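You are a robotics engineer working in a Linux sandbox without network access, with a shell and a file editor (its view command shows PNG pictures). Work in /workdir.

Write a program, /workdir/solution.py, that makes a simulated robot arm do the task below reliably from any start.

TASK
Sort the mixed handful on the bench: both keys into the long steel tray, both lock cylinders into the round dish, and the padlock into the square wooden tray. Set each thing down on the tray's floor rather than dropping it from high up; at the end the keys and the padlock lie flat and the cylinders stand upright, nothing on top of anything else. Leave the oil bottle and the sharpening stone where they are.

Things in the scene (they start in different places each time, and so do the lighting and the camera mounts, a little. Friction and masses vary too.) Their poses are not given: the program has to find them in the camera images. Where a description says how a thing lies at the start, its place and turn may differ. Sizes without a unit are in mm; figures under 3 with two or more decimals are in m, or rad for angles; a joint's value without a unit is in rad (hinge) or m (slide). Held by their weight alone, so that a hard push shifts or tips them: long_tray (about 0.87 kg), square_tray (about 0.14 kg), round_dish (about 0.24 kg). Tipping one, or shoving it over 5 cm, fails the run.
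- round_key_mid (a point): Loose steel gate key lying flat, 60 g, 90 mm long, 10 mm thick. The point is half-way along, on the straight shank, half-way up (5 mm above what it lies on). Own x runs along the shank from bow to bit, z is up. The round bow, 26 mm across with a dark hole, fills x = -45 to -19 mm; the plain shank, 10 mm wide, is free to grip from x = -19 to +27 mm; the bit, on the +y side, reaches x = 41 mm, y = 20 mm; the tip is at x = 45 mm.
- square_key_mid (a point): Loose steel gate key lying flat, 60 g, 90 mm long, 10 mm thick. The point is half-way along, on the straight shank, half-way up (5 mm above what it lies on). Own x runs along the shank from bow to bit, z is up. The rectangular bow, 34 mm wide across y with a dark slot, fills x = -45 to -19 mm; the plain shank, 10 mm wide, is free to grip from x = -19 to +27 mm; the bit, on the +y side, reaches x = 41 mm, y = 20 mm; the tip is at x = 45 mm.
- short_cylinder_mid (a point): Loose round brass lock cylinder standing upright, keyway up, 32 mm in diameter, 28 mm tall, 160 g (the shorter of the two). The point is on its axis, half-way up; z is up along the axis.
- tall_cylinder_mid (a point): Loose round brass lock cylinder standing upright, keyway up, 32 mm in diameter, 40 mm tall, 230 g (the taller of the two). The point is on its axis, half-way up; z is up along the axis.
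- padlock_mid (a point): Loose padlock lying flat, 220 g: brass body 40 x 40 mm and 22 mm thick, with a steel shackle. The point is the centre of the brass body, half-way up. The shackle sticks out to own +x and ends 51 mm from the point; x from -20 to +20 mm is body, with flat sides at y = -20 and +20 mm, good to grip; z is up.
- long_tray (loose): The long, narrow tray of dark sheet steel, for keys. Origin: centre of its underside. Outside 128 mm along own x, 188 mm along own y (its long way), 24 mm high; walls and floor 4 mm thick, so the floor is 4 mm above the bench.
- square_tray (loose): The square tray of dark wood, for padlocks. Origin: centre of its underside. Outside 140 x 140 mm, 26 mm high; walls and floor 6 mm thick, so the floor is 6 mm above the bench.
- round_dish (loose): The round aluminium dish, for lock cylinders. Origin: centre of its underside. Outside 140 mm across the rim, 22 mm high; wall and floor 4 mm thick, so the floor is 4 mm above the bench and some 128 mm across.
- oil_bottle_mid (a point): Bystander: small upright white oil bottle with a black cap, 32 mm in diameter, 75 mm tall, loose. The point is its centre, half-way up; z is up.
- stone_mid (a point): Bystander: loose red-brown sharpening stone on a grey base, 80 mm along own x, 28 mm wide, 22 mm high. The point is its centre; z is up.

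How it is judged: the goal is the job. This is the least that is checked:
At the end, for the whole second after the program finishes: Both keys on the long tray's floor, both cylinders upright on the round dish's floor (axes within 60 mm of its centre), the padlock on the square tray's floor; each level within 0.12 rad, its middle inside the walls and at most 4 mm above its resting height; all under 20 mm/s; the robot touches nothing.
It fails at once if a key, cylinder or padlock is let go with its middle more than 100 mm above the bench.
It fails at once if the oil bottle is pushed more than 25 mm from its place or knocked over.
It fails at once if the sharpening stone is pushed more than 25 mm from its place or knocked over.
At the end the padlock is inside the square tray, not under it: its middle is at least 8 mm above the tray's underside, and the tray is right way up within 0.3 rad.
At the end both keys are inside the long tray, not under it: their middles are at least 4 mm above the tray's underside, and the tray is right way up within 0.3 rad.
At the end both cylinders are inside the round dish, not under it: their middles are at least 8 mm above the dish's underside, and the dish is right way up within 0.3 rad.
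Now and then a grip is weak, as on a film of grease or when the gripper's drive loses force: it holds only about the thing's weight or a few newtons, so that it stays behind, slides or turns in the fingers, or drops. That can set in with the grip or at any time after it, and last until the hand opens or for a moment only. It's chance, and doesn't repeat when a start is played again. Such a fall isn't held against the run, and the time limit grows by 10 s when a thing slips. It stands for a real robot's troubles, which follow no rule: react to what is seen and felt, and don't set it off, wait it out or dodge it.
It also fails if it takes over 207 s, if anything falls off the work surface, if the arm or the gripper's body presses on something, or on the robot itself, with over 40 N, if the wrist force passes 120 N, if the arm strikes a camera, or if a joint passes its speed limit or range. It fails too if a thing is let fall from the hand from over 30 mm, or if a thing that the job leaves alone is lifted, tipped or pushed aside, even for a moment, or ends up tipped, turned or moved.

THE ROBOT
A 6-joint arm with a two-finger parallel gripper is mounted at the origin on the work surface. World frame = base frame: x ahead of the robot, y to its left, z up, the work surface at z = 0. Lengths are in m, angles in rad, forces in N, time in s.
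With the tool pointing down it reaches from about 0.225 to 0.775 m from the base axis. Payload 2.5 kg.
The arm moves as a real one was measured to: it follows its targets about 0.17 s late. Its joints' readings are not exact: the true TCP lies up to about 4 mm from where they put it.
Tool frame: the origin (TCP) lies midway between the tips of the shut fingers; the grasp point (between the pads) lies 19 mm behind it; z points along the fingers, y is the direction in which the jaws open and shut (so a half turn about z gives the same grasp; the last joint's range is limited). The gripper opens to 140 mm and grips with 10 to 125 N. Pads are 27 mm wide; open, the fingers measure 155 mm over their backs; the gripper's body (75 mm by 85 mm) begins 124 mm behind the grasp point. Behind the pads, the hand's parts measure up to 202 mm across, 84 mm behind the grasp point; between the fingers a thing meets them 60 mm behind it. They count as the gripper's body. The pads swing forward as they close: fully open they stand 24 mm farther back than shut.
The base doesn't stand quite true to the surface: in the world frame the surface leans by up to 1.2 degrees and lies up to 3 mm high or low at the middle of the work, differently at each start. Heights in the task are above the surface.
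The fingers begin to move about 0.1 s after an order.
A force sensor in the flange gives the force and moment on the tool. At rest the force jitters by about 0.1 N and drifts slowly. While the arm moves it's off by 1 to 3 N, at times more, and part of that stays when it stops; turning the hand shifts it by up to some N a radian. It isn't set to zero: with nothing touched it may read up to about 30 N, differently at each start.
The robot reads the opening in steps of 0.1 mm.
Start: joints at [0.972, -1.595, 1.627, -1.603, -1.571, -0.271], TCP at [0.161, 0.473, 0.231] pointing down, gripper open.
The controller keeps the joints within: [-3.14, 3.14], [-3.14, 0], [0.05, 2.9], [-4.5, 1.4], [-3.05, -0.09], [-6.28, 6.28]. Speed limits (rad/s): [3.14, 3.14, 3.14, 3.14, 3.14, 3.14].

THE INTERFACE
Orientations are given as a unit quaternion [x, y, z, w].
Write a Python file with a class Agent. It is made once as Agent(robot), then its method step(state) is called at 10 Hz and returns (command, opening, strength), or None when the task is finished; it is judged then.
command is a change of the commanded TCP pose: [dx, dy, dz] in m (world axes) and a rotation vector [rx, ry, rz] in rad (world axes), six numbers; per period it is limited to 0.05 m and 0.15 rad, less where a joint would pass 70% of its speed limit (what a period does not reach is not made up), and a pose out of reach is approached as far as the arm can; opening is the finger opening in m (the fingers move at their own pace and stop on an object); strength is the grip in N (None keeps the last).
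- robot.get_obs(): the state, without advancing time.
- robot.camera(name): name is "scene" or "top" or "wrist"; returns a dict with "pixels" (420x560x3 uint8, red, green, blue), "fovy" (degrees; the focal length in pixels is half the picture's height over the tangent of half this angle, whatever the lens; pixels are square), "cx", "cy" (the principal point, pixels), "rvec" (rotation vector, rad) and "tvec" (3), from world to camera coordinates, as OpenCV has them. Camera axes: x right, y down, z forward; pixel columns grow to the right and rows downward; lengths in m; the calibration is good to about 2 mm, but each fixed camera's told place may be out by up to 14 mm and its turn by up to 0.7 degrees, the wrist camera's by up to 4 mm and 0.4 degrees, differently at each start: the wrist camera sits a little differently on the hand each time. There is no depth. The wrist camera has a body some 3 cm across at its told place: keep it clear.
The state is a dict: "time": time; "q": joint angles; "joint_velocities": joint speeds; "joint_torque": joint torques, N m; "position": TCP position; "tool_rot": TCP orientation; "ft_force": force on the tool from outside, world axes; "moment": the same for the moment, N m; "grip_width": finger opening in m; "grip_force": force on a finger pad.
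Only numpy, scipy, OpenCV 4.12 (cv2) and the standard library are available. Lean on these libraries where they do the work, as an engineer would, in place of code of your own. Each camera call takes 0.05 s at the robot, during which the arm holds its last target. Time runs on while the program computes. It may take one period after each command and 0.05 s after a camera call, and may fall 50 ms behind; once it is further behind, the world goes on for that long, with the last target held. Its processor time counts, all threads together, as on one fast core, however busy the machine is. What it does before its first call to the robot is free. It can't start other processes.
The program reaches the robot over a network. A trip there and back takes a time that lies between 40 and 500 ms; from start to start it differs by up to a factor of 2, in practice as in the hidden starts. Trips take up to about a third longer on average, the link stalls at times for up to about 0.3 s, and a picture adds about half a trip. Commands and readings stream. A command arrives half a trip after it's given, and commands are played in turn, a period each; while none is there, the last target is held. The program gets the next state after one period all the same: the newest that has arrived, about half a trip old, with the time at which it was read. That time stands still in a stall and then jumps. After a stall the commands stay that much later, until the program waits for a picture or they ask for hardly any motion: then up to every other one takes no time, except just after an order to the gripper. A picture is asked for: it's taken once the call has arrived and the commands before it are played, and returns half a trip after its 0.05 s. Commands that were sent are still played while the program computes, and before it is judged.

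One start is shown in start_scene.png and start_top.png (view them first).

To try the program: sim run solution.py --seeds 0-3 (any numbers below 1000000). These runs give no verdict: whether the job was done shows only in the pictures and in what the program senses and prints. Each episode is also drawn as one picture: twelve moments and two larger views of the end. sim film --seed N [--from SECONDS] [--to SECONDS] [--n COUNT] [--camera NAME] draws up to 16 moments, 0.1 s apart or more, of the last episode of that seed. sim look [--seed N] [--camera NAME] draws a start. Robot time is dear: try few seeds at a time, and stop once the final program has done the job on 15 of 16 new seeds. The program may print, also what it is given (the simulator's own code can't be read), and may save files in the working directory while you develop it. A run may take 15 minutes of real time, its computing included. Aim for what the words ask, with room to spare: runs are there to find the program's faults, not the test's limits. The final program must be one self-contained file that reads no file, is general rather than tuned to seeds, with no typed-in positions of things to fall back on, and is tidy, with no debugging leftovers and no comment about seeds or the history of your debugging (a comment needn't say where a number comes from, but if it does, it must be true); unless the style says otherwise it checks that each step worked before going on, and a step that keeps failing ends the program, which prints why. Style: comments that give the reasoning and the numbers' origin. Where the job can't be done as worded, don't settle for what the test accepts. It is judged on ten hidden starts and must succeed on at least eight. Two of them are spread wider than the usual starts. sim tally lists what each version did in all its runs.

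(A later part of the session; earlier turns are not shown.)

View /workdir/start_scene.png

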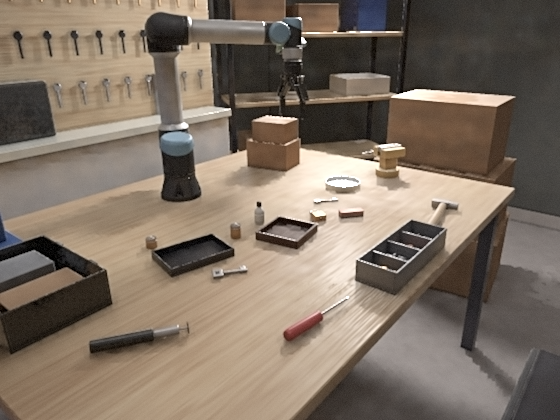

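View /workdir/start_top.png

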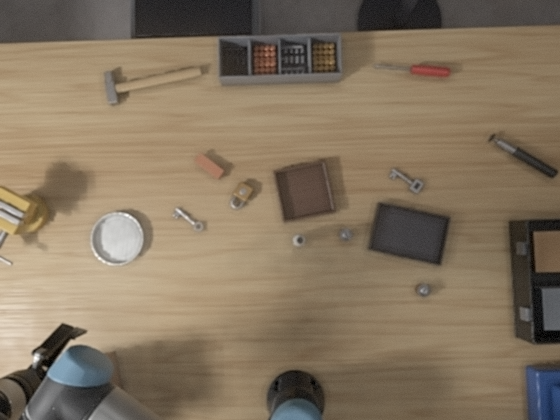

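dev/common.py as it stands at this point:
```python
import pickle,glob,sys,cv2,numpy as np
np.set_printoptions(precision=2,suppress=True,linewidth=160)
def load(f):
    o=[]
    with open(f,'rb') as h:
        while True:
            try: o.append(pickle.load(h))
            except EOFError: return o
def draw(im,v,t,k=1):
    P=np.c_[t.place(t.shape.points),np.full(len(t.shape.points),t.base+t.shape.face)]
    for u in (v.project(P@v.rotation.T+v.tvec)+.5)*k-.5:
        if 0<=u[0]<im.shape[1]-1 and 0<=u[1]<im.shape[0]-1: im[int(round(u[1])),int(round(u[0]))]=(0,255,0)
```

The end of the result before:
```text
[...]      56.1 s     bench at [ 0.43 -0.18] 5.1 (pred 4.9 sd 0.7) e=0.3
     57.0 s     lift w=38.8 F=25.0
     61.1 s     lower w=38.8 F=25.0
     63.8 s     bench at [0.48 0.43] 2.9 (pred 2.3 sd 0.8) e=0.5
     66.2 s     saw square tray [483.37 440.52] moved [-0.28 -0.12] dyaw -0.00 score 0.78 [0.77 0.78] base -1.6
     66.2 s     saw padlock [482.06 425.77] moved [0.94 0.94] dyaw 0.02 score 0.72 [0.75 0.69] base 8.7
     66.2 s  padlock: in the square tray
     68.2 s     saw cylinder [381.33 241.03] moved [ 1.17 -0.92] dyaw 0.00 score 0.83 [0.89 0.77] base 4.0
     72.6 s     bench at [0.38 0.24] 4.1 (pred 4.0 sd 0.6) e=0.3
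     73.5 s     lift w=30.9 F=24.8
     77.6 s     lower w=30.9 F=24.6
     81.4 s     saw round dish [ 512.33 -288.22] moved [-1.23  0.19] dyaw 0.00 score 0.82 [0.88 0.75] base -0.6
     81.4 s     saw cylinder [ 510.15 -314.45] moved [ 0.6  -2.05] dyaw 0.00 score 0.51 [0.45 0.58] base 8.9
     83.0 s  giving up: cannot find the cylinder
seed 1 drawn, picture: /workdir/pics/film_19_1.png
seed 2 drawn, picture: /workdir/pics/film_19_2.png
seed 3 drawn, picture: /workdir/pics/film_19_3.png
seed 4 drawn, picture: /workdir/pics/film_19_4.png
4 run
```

```bash
cd /workdir; cat > dev/dump.py <<'E'
import sys; sys.path.insert(0,'dev')
from common import *
L=load(glob.glob(f'data/r_*{sys.argv[1]}.log')[0]); a,b=map(float,sys.argv[2:4]); k=int(sys.argv[4]) if len(sys.argv)>4 else 1
for s,p,o in [l for l in L if a<=l[0]['time']<=b][::k]:
    print(f"{s['time']:.2f} {s['position']*1e3} cz={p[2]*1e3:.1f} w={s['grip_width']*1e3:.1f} F={s['grip_force']:.1f}",s['ft_force'])
E
echo pad; python3 dev/dump.py 14541 85.2 86.8; echo key; python3 dev/dump.py 14541 110.2 120.5 2; echo key2;  python3 dev/dump.py 14545 66.3 72 2; echo cyl; python3 dev/dump.py 14544 60 61.6; echo cyl4;  python3 dev/dump.py 14543 73.5 79.6 2
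sim film --seed 1 --from 111 --to 120.5 --n 12 --camera wrist; sim film --seed 2 --from 66.5 --to 72 --n 12 --camera wrist; sim film --seed 4 --from 74 --to 83 --n 12 --camera wrist
```

```text
pad
85.25 [ 503.61 -261.38   -1.66] cz=2.5 w=60.0 F=0.0 [ 2.05 -1.94 -3.08]
85.36 [ 503.65 -261.43    0.76] cz=2.5 w=60.0 F=0.0 [ 2.01 -1.79 -1.73]
85.47 [ 503.67 -261.45    2.02] cz=2.5 w=56.0 F=0.0 [ 1.77 -2.37 -2.24]
85.57 [ 503.76 -261.59    2.56] cz=2.5 w=38.8 F=25.4 [ 2.3  -2.69 -4.94]
85.61 [ 503.69 -261.52    2.5 ] cz=3.9 w=38.8 F=25.6 [ 2.51 -2.62 -2.86]
85.72 [ 503.65 -261.47    2.51] cz=8.3 w=38.8 F=25.6 [ 2.59 -2.46 -2.86]
85.82 [ 503.64 -261.46    2.5 ] cz=15.4 w=38.8 F=25.6 [ 2.48 -2.46 -2.81]
85.92 [ 503.64 -261.46    2.51] cz=25.5 w=38.8 F=25.6 [ 2.7  -2.58 -3.2 ]
86.07 [ 503.64 -261.46    2.51] cz=35.5 w=38.8 F=25.6 [ 2.68 -2.55 -3.34]
86.13 [ 503.6  -261.44    2.58] cz=42.7 w=38.8 F=25.5 [ 2.53 -2.5  -3.64]
86.25 [ 503.43 -261.26    3.61] cz=47.0 w=38.8 F=24.8 [ 2.1  -2.3  -4.94]
86.37 [ 503.44 -261.25    7.66] cz=48.5 w=39.1 F=17.8 [ 2.18 -2.14 -4.23]
86.46 [ 503.47 -261.26   13.36] cz=48.5 w=39.1 F=15.6 [ 1.78 -2.1  -3.7 ]
86.57 [ 503.53 -261.4    22.71] cz=50.4 w=34.9 F=0.0 [ 3.3  -0.79 -3.02]
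86.67 [ 503.72 -261.49   31.97] cz=56.3 w=0.8 F=0.0 [ 2.48 -2.45 -2.65]
86.76 [ 503.76 -261.52   39.01] cz=66.1 w=0.0 F=0.0 [ 2.51 -2.5  -2.82]
key
110.21 [ 480.5  -387.49    3.18] cz=3.3 w=8.2 F=25.7 [-0.58 -3.07 11.92]
110.42 [ 480.52 -387.52    3.33] cz=8.9 w=8.2 F=26.4 [ 2.24 -5.27 -1.8 ]
110.60 [ 480.5 -387.5    3.3] cz=25.7 w=9.2 F=11.1 [ 2.07 -5.27 -1.98]
110.82 [ 480.45 -387.44    3.4 ] cz=42.5 w=9.2 F=11.0 [ 1.35 -5.36 -2.94]
111.03 [ 480.41 -387.39    7.3 ] cz=48.1 w=9.2 F=11.0 [ 2.43 -5.66 -2.7 ]
111.22 [ 480.39 -387.38   18.66] cz=48.2 w=9.2 F=11.0 [ 1.77 -4.25 -3.61]
111.42 [ 480.53 -387.53   36.56] cz=48.2 w=9.2 F=11.0 [ 0.52 -5.39 -3.19]
111.58 [ 480.53 -387.53   44.9 ] cz=48.4 w=9.2 F=11.0 [ 1.47 -4.59 -3.38]
111.83 [ 477.64 -380.47   47.85] cz=48.5 w=9.2 F=11.0 [ 2.57 -5.67 -2.96]
112.00 [ 468.9  -358.88   48.18] cz=48.7 w=9.2 F=11.0 [ 2.11 -5.43 -3.24]
112.22 [ 449.41 -315.47   48.63] cz=48.9 w=9.2 F=11.0 [ 2.41 -4.69 -3.2 ]
112.40 [ 429.92 -275.4    48.9 ] cz=49.1 w=9.2 F=11.0 [ 2.49 -5.25 -2.81]
112.62 [ 406.24 -227.79   49.14] cz=49.3 w=9.2 F=11.0 [ 2.89 -5.68 -2.76]
112.82 [ 384.32 -183.82   49.34] cz=49.6 w=9.2 F=11.0 [ 2.58 -4.53 -2.87]
113.01 [ 363.33 -141.68   49.55] cz=49.8 w=9.2 F=11.0 [ 1.48 -4.56 -2.64]
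113.22 [340.54 -95.88  49.75] cz=49.8 w=9.2 F=11.0 [ 2.1  -3.38 -3.32]
113.38 [323.35 -61.02  49.89] cz=49.8 w=9.2 F=11.0 [ 2.65 -5.6  -4.  ]
113.58 [302.98 -16.48  49.98] cz=49.8 w=9.2 F=11.0 [ 2.69 -5.75 -2.58]
113.81 [289.11  37.93  49.89] cz=49.8 w=9.2 F=11.0 [ 1.95 -3.9  -3.51]
113.96 [287.2   74.14  49.9 ] cz=49.7 w=9.2 F=11.0 [ 0.39 -4.43 -2.01]
114.21 [286.75 135.1   50.01] cz=49.7 w=9.2 F=11.0 [ 2.32 -4.69 -3.23]
114.42 [286.69 186.09  50.1 ] cz=49.5 w=9.2 F=11.0 [ 2.1  -3.98 -3.01]
114.62 [286.65 235.11  50.15] cz=49.0 w=9.2 F=11.0 [ 2.64 -4.69 -3.52]
114.83 [286.65 286.24  50.17] cz=48.4 w=9.2 F=11.0 [ 0.97 -3.09 -2.34]
115.03 [291.83 334.21  50.2 ] cz=47.9 w=9.2 F=11.0 [ 1.51 -3.66 -3.05]
115.22 [317.58 370.19  49.91] cz=47.6 w=9.2 F=11.0 [ 0.38 -3.71 -3.12]
115.41 [357.51 392.33  49.21] cz=46.3 w=9.2 F=11.0 [ 1.87 -2.57 -2.06]
115.62 [406.69 405.73  48.38] cz=36.7 w=9.2 F=11.0 [ 2.65 -3.5  -3.34]
115.80 [435.4  412.    47.73] cz=19.8 w=9.2 F=11.0 [ 2.34 -3.05 -2.11]
115.95 [446.73 414.26  47.38] cz=10.1 w=9.2 F=11.0 [ 2.22 -3.44 -2.31]
116.22 [450.08 415.    40.62] cz=8.9 w=9.2 F=11.0 [ 2.64 -3.2  -2.17]
116.40 [450.19 415.03  27.72] cz=8.9 w=9.2 F=11.0 [ 1.87 -4.51 -2.65]
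116.62 [450.11 414.97  13.56] cz=8.9 w=9.2 F=11.0 [ 2.58 -3.39 -3.27]
116.82 [450.07 414.94   9.39] cz=8.9 w=9.2 F=11.0 [ 2.21 -3.62 -2.37]
117.01 [450.11 414.97   8.87] cz=8.3 w=9.2 F=11.0 [ 2.4  -3.08 -2.4 ]
117.20 [450.11 414.97   8.82] cz=7.7 w=9.2 F=11.0 [ 1.98 -3.17 -2.48]
117.42 [450.12 414.98   8.81] cz=7.5 w=9.2 F=11.0 [ 2.54 -3.13 -2.22]
117.60 [450.12 414.98   8.49] cz=7.2 w=9.2 F=11.0 [ 2.28 -2.66 -2.52]
117.83 [450.12 414.97   7.84] cz=6.6 w=9.2 F=11.0 [ 2.63 -3.03 -3.01]
118.00 [450.12 414.98   7.47] cz=6.2 w=9.2 F=11.0 [ 2.44 -3.05 -2.83]
118.22 [450.12 414.98   7.12] cz=5.8 w=9.2 F=11.0 [ 2.34 -3.17 -2.59]
118.38 [450.19 415.01   6.79] cz=5.5 w=9.2 F=11.1 [ 2.12 -3.77 -1.13]
118.62 [450.19 415.04   6.31] cz=5.0 w=9.2 F=11.3 [ 1.56 -3.3  -1.79]
118.75 [450.2  415.04   6.09] cz=4.8 w=9.2 F=11.4 [ 1.47 -3.76 -1.36]
119.03 [450.19 415.05   5.6 ] cz=4.3 w=9.2 F=11.5 [ 1.81 -3.61 -1.38]
119.17 [450.18 415.05   5.27] cz=4.0 w=9.2 F=11.6 [ 1.79 -3.21 -1.2 ]
119.40 [450.35 415.12   5.13] cz=5.4 w=9.2 F=13.2 [ 1.17 -3.58  1.85]
119.59 [450.57 415.25   5.04] cz=5.4 w=9.5 F=11.3 [ 1.1  -4.08  4.59]
119.81 [450.63 415.29   5.08] cz=5.4 w=9.6 F=9.1 [ 1.94 -4.11  2.  ]
119.99 [450.21 415.03   5.31] cz=7.6 w=20.2 F=0.0 [ 2.15 -3.82 -2.07]
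120.21 [450.17 415.     5.41] cz=25.2 w=20.2 F=0.0 [ 1.84 -3.98 -2.39]
120.42 [450.17 415.     5.42] cz=58.2 w=20.2 F=0.0 [ 1.66 -4.02 -2.12]
key2
66.35 [380.55 306.65   5.25] cz=6.6 w=8.2 F=26.4 [ 0.39 -0.99 -8.06]
66.56 [380.54 306.65   5.25] cz=17.8 w=8.2 F=26.4 [ 0.59 -1.06 -8.21]
66.78 [380.46 306.62   5.29] cz=37.4 w=8.2 F=26.3 [ 0.35 -1.05 -8.99]
66.96 [380.34 306.56   8.24] cz=48.7 w=8.2 F=26.3 [-0.28 -0.75 -9.69]
67.15 [380.39 306.58  19.86] cz=50.1 w=9.7 F=5.3 [-0.19 -1.18 -9.17]
67.37 [380.58 306.67  38.5 ] cz=49.9 w=7.6 F=31.0 [ 0.09 -1.02 -9.45]
67.54 [380.6  306.62  47.34] cz=49.7 w=7.6 F=31.0 [-0.72 -1.74 -9.2 ]
67.74 [384.44 302.53  49.75] cz=49.5 w=7.6 F=31.0 [-1.29 -0.97 -8.84]
67.97 [405.85 281.16  49.79] cz=49.3 w=7.6 F=31.0 [-1.42 -0.52 -8.53]
68.17 [439.71 250.88  49.71] cz=48.9 w=7.6 F=31.0 [-0.22 -0.86 -8.27]
68.35 [474.41 221.94  49.55] cz=48.5 w=7.6 F=31.0 [ 0.25 -1.14 -8.32]
68.58 [514.78 183.23  49.25] cz=48.2 w=7.6 F=31.0 [-1.2  -0.01 -8.01]
68.78 [545.98 144.55  48.88] cz=48.0 w=7.6 F=31.0 [-0.73  0.08 -9.21]
68.96 [572.69 107.59  48.59] cz=47.7 w=7.6 F=31.0 [ 0.24  0.07 -7.71]
69.15 [603.79  71.54  48.4 ] cz=47.0 w=7.6 F=31.0 [-0.92  1.25 -8.93]
69.31 [630.99  43.03  48.23] cz=46.7 w=7.6 F=31.0 [-2.24  0.16 -8.43]
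69.55 [659.06  -7.23  47.54] cz=45.4 w=7.6 F=31.0 [  0.08  -0.02 -10.13]
69.78 [657.99 -53.72  46.82] cz=35.9 w=7.6 F=31.0 [-0.35 -0.81 -8.84]
69.97 [656.83 -73.59  46.57] cz=19.2 w=7.6 F=31.0 [-1.13 -0.69 -8.63]
70.17 [656.77 -77.78  43.42] cz=9.7 w=7.6 F=31.0 [-0.83  0.58 -8.05]
70.33 [656.78 -78.1   35.22] cz=8.5 w=7.6 F=31.0 [-0.36  0.53 -7.11]
70.58 [656.64 -78.11  17.64] cz=8.5 w=7.6 F=31.0 [-0.7  -0.17 -8.1 ]
70.77 [656.62 -78.11  10.16] cz=8.5 w=7.6 F=31.3 [-1.4  -0.19 -5.29]
70.97 [657.22 -78.31   9.45] cz=9.8 w=7.6 F=31.9 [-3.04  0.13  1.7 ]
71.16 [657.29 -78.33   9.44] cz=9.8 w=7.6 F=31.9 [-3.   -0.04  2.22]
71.36 [657.24 -78.29   9.74] cz=9.8 w=7.6 F=31.4 [-0.78 -0.71 -3.11]
71.53 [656.74 -78.14   9.69] cz=18.1 w=20.2 F=0.0 [-0.67 -0.09 -7.5 ]
71.74 [656.71 -78.14   9.74] cz=43.2 w=20.2 F=0.0 [-1.02  0.24 -7.41]
71.96 [656.63 -78.11  10.76] cz=76.7 w=20.2 F=0.0 [-0.6   0.03 -8.37]
cyl
60.07 [598.53 264.43   5.21] cz=5.1 w=30.9 F=24.7 [ 2.83 -0.15  0.65]
60.17 [598.49 264.41   5.21] cz=6.6 w=30.9 F=24.6 [2.35 0.08 0.41]
60.28 [598.41 264.39   5.15] cz=10.8 w=31.5 F=9.5 [ 2.44  0.2  -0.77]
60.38 [598.42 264.4    5.15] cz=17.9 w=31.6 F=8.8 [ 2.82  0.07 -0.28]
60.41 [598.42 264.4    5.15] cz=27.9 w=31.6 F=8.8 [ 2.32  0.03 -0.26]
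60.57 [598.41 264.4    5.15] cz=37.8 w=31.6 F=8.8 [ 2.37 -0.15 -0.66]
60.65 [598.41 264.4    5.15] cz=44.9 w=31.6 F=8.8 [ 2.85 -0.18 -0.23]
60.75 [598.31 264.37   5.5 ] cz=49.2 w=31.6 F=8.7 [ 2.77  0.33 -0.94]
60.88 [598.27 264.36   8.49] cz=50.6 w=31.6 F=8.2 [ 2.39  0.2  -0.98]
60.96 [598.26 264.35  12.08] cz=50.6 w=31.6 F=7.6 [ 2.3  -0.01 -0.37]
61.06 [598.26 264.36  19.24] cz=50.6 w=31.6 F=6.5 [ 2.26  0.29 -0.73]
61.15 [598.32 264.38  27.46] cz=50.5 w=31.2 F=8.4 [ 1.48 -0.56 -0.9 ]
61.23 [598.39 264.41  34.91] cz=50.3 w=31.0 F=8.6 [ 1.8  -0.16 -0.73]
61.35 [598.64 264.43  43.38] cz=52.3 w=17.7 F=2.6 [2.66 0.63 3.15]
61.35 [598.64 264.43  43.38] cz=58.2 w=17.7 F=2.6 [2.66 0.63 3.15]
61.48 [598.56 264.24  48.63] cz=67.9 w=0.0 F=0.0 [2.3  0.53 0.33]
cyl4
73.53 [381.42 241.07   6.17] cz=7.6 w=30.9 F=24.8 [-5.63 -0.77 -1.88]
73.72 [381.39 241.05   6.18] cz=18.9 w=30.9 F=24.8 [-5.26 -0.46 -2.23]
73.92 [381.38 241.06   6.18] cz=38.8 w=30.9 F=24.8 [-5.63 -0.48 -2.35]
74.08 [381.11 240.97   6.61] cz=50.2 w=30.9 F=24.6 [-6.1  -0.54 -4.54]
74.31 [381.06 240.96  15.68] cz=51.6 w=30.9 F=24.6 [-6.61 -0.45 -5.1 ]
74.49 [381.26 241.01  31.46] cz=51.8 w=30.9 F=24.6 [-6.44 -1.3  -4.98]
74.71 [381.33 241.05  46.62] cz=52.1 w=30.9 F=24.6 [-5.67 -1.2  -3.89]
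74.80 [381.23 240.83  49.55] cz=52.4 w=30.9 F=24.6 [-6.37 -1.12 -3.99]
75.13 [368.37 219.16  51.76] cz=52.7 w=30.9 F=24.6 [-6.28 -1.18 -4.08]
75.33 [351.96 189.45  52.24] cz=52.9 w=30.9 F=24.6 [-5.9   0.4  -5.29]
75.53 [332.07 149.85  52.76] cz=52.9 w=30.9 F=24.6 [-6.9   1.11 -3.53]
75.72 [313.31 104.94  53.01] cz=52.9 w=30.9 F=24.6 [-7.35 -0.82 -3.93]
75.92 [305.06  57.64  52.92] cz=52.9 w=30.9 F=24.6 [-8.   -2.27 -4.06]
76.11 [308.66  13.93  52.89] cz=52.9 w=30.9 F=24.6 [-6.49 -0.41 -4.42]
76.33 [325.76 -35.5   53.11] cz=52.9 w=30.9 F=24.6 [-6.44 -0.78 -4.44]
76.53 [347.4  -81.7   53.23] cz=53.1 w=30.9 F=24.6 [-7.31  0.35 -4.41]
76.73 [ 368.52 -126.09   53.24] cz=53.2 w=30.9 F=24.6 [-7.26 -0.72 -4.37]
76.91 [ 383.36 -166.34   53.17] cz=53.1 w=30.9 F=24.6 [-5.28 -0.89 -3.31]
77.12 [ 389.96 -218.81   53.12] cz=52.8 w=30.9 F=24.6 [-4.65 -0.41 -3.68]
77.33 [ 394.71 -269.51   53.36] cz=52.5 w=30.9 F=24.6 [-7.45 -0.25 -4.26]
77.53 [ 412.24 -312.08   53.55] cz=52.4 w=30.9 F=24.6 [-7.7  -2.16 -3.36]
77.73 [ 450.7  -335.63   53.13] cz=47.4 w=30.9 F=24.6 [-6.79 -2.41 -4.11]
77.93 [ 488.03 -325.9    52.42] cz=32.6 w=30.8 F=24.6 [-5.09 -0.82 -4.67]
78.10 [ 504.09 -316.03   52.21] cz=17.8 w=30.6 F=26.8 [-6.13 -0.5  -4.32]
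78.32 [ 509.05 -312.63   49.7 ] cz=12.9 w=30.6 F=26.8 [-7.04 -0.05 -3.13]
78.53 [ 509.49 -312.41   37.97] cz=12.9 w=30.6 F=26.8 [-6.9  -0.95 -3.45]
78.72 [ 509.41 -312.29   23.87] cz=12.9 w=30.6 F=26.8 [-7.34 -2.18 -4.6 ]
78.92 [ 510.41 -313.26   16.68] cz=17.1 w=30.6 F=29.8 [-9.62  2.75 31.24]
79.12 [ 511.24 -314.04   16.51] cz=17.1 w=30.6 F=30.7 [-10.47   3.36  41.15]
79.32 [ 511.32 -314.1    16.49] cz=17.1 w=30.6 F=30.6 [-9.36  2.8  38.18]
79.47 [ 510.37 -313.2    17.  ] cz=17.1 w=32.9 F=0.0 [-6.99 -1.15 -2.35]
picture: /workdir/pics/part_1_1.png
picture: /workdir/pics/part_2_2.png
picture: /workdir/pics/part_3_4.png
```

View /workdir/pics/part_1_1.png

View /workdir/pics/part_3_4.png

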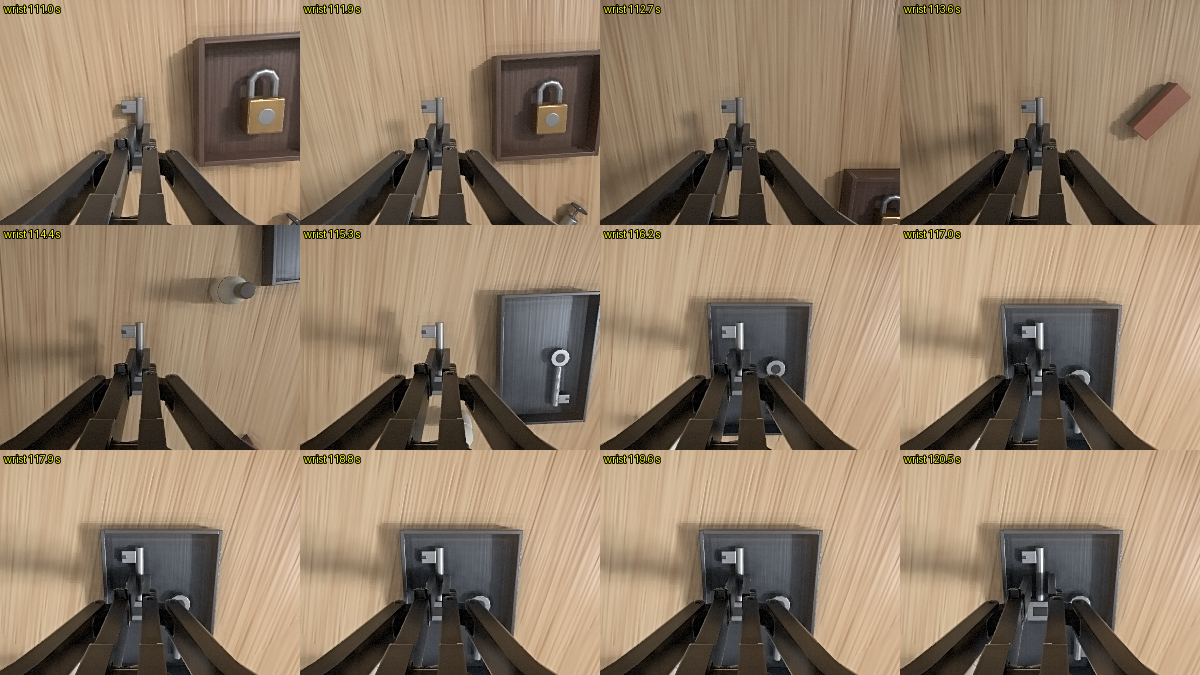

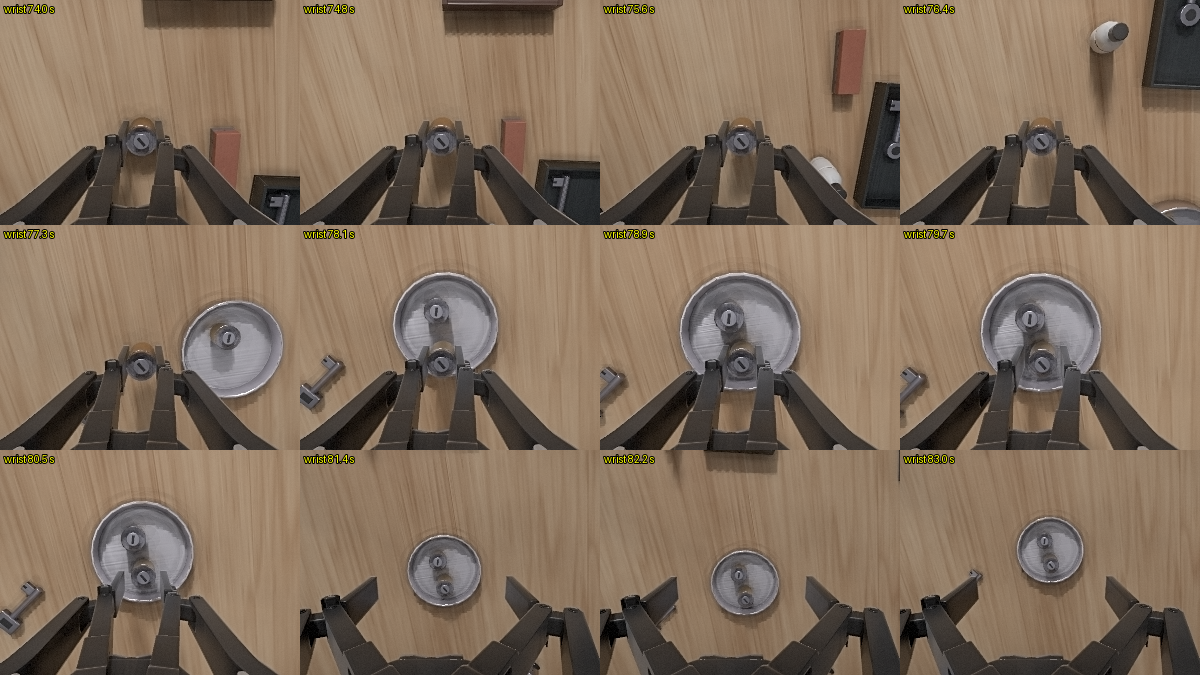

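```bash
cd /workdir; cat > dev/grips.py <<'E'
import sys; sys.path.insert(0,'dev')
from common import *
for f in sorted(glob.glob('data/r_*.log'))[-int(sys.argv[1]):]:
    L=load(f); print(f); run=[]
    for s,p,o in L:
        if s['grip_force']>1 and o<s['grip_width']: run.append((s['time'],s['grip_width']*1e3,s['grip_force'],s['position'][2]))
        elif run:
            r=np.array(run); run=[]; hi=r[r[:,3]>r[0,3]+0.012]
            if len(hi): print(f"  t={r[0,0]:.1f} first {r[:3,1]} {r[:3,2]}  aloft w {hi[:,1].min():.2f}-{hi[:,1].max():.2f} F {hi[:,2].min():.1f}-{hi[:,2].max():.1f}")
E
python3 dev/grips.py 4; python3 dev/dump.py 14544 30.8 32.2;  python3 dev/dump.py 14544 58.6 60
```

```text
data/r_1799222196_14544.log
  t=42.9 first [8.25 8.25 8.25] [26.55 26.55 26.55]  aloft w 8.25-8.25 F 26.4-26.4
  t=60.1 first [30.91 30.91 31.46] [24.75 24.64  9.52]  aloft w 17.71-31.57 F 2.6-8.6
  t=70.8 first [30.91 30.91 30.91] [24.73 24.73 24.72]  aloft w 30.91-30.91 F 24.5-24.5
  t=87.3 first [8.25 8.25 8.25] [26.35 26.35 26.34]  aloft w 8.25-8.25 F 26.2-26.2
  t=106.6 first [38.83 38.83 38.83] [25.67 25.6  25.6 ]  aloft w 38.83-38.83 F 25.4-25.4
  t=121.6 first [33.88 30.47 30.47] [ 1.85 25.   24.99]  aloft w 30.47-30.47 F 24.8-24.8
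data/r_1799222197_14541.log
  t=28.0 first [30.47 30.47 30.47] [25.91 25.89 25.89]  aloft w 30.47-30.47 F 25.8-25.8
  t=50.6 first [8.25 8.25 8.25] [26.23 26.36 26.35]  aloft w 8.25-8.25 F 26.2-26.2
  t=69.9 first [30.8 30.8 30.8] [25.7  25.67 25.67]  aloft w 30.80-30.80 F 25.4-25.4
  t=95.5 first [38.83 38.83 38.83] [25.29 25.29 25.28]  aloft w 38.83-38.83 F 25.1-25.1
  t=110.2 first [8.25 8.25 8.25] [25.68 26.42 26.42]  aloft w 9.24-9.24 F 11.0-11.0
data/r_1799222197_14543.log
  t=25.4 first [9.79 8.25 8.25] [ 1.94 26.41 26.41]  aloft w 8.25-8.25 F 26.3-26.3
  t=42.6 first [30.47 30.47 30.47] [26.4  25.38 25.38]  aloft w 30.47-30.47 F 25.2-25.2
  t=56.8 first [38.83 38.83 38.83] [24.96 25.02 24.99]  aloft w 38.83-38.83 F 25.0-25.0
  t=73.4 first [30.91 30.91 30.91] [24.89 24.84 24.84]  aloft w 30.58-30.91 F 24.6-26.8
data/r_1799222197_14545.log
  t=24.5 first [30.8 30.8 30.8] [25.59 25.59 25.59]  aloft w 30.80-30.80 F 25.5-25.5
  t=49.7 first [38.83 38.83 38.83] [25.71 24.93 24.93]  aloft w 38.83-38.83 F 24.8-25.1
  t=66.3 first [8.25 8.25 8.25] [26.36 26.35 26.35]  aloft w 7.59-9.68 F 5.3-31.0
  t=81.3 first [8.25 8.25 8.25] [26.33 26.32 26.32]  aloft w 8.25-8.25 F 26.2-26.2
  t=95.6 first [30.47 30.47 30.47] [25.1  25.01 25.  ]  aloft w 30.47-30.47 F 24.9-24.9
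30.82 [330.21 334.53  -2.15] cz=-3.5 w=30.0 F=0.0 [2.09 0.4  0.42]
30.88 [330.21 334.53  -2.23] cz=-3.5 w=30.0 F=0.0 [1.84 0.32 0.76]
30.99 [330.21 334.53  -2.41] cz=-3.7 w=30.0 F=0.0 [1.53 0.36 1.12]
31.12 [330.21 334.53  -2.67] cz=-4.0 w=30.0 F=0.0 [1.43 0.02 0.84]
31.22 [330.21 334.53  -2.89] cz=-4.2 w=30.0 F=0.0 [1.57 0.49 1.09]
31.29 [330.21 334.52  -3.07] cz=-4.4 w=30.0 F=0.4 [1.66 0.4  1.7 ]
31.42 [330.28 334.58  -3.17] cz=-2.9 w=30.0 F=2.5 [-0.13 -0.7   5.7 ]
31.49 [330.31 334.6   -3.2 ] cz=-1.1 w=30.0 F=3.2 [-0.64 -0.79  7.13]
31.59 [330.34 334.63  -3.24] cz=-1.1 w=30.0 F=4.5 [-1.27 -1.4   9.73]
31.68 [330.38 334.67  -3.3 ] cz=-1.1 w=30.0 F=6.2 [-2.88 -2.19 13.04]
31.82 [330.46 334.73  -3.38] cz=-1.1 w=29.9 F=9.1 [-4.97 -3.66 19.02]
31.93 [330.5  334.76  -3.39] cz=-1.1 w=29.9 F=9.7 [-5.68 -3.95 19.62]
31.99 [330.35 334.66  -3.26] cz=-1.1 w=29.9 F=4.9 [-2.47 -2.52 10.41]
32.09 [330.2  334.54  -2.63] cz=-1.1 w=30.0 F=0.0 [ 1.48 -0.1   0.07]
32.18 [330.23 334.55  -1.73] cz=-1.1 w=30.0 F=0.0 [1.62 0.58 0.  ]
58.67 [598.37 264.39   1.44] cz=0.1 w=52.0 F=0.0 [ 2.44 -0.13  0.62]
58.77 [598.37 264.39   1.22] cz=-0.1 w=52.0 F=0.0 [2.2  0.07 0.66]
58.88 [598.4  264.4    1.08] cz=-0.2 w=52.0 F=0.6 [ 1.3  -0.01  1.55]
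58.96 [598.42 264.4    1.04] cz=-0.3 w=52.0 F=1.2 [ 1.22 -0.15  3.18]
59.06 [598.46 264.4    0.99] cz=1.2 w=52.0 F=2.1 [ 0.31 -0.11  4.75]
59.17 [598.51 264.41   0.93] cz=5.1 w=52.0 F=3.1 [-0.73 -0.72  6.76]
59.27 [598.55 264.42   0.88] cz=5.1 w=52.0 F=4.2 [-1.4  -0.78  9.18]
59.38 [598.6  264.42   0.82] cz=5.1 w=52.0 F=5.5 [-3.   -1.27 11.41]
59.47 [598.63 264.42   0.78] cz=5.1 w=52.0 F=6.2 [-3.65 -1.78 12.8 ]
59.55 [598.65 264.42   0.77] cz=5.1 w=52.0 F=6.6 [-4.06 -1.89 13.82]
59.62 [598.58 264.42   0.86] cz=5.1 w=52.0 F=4.6 [-2.62 -1.31  9.88]
59.72 [598.35 264.4    1.45] cz=5.1 w=52.0 F=0.0 [2.37 0.91 0.62]
59.87 [598.43 264.41   4.25] cz=5.1 w=52.0 F=0.0 [1.8  0.   0.31]
59.97 [598.41 264.4    4.88] cz=5.1 w=38.0 F=0.0 [2.39 0.21 0.31]
```

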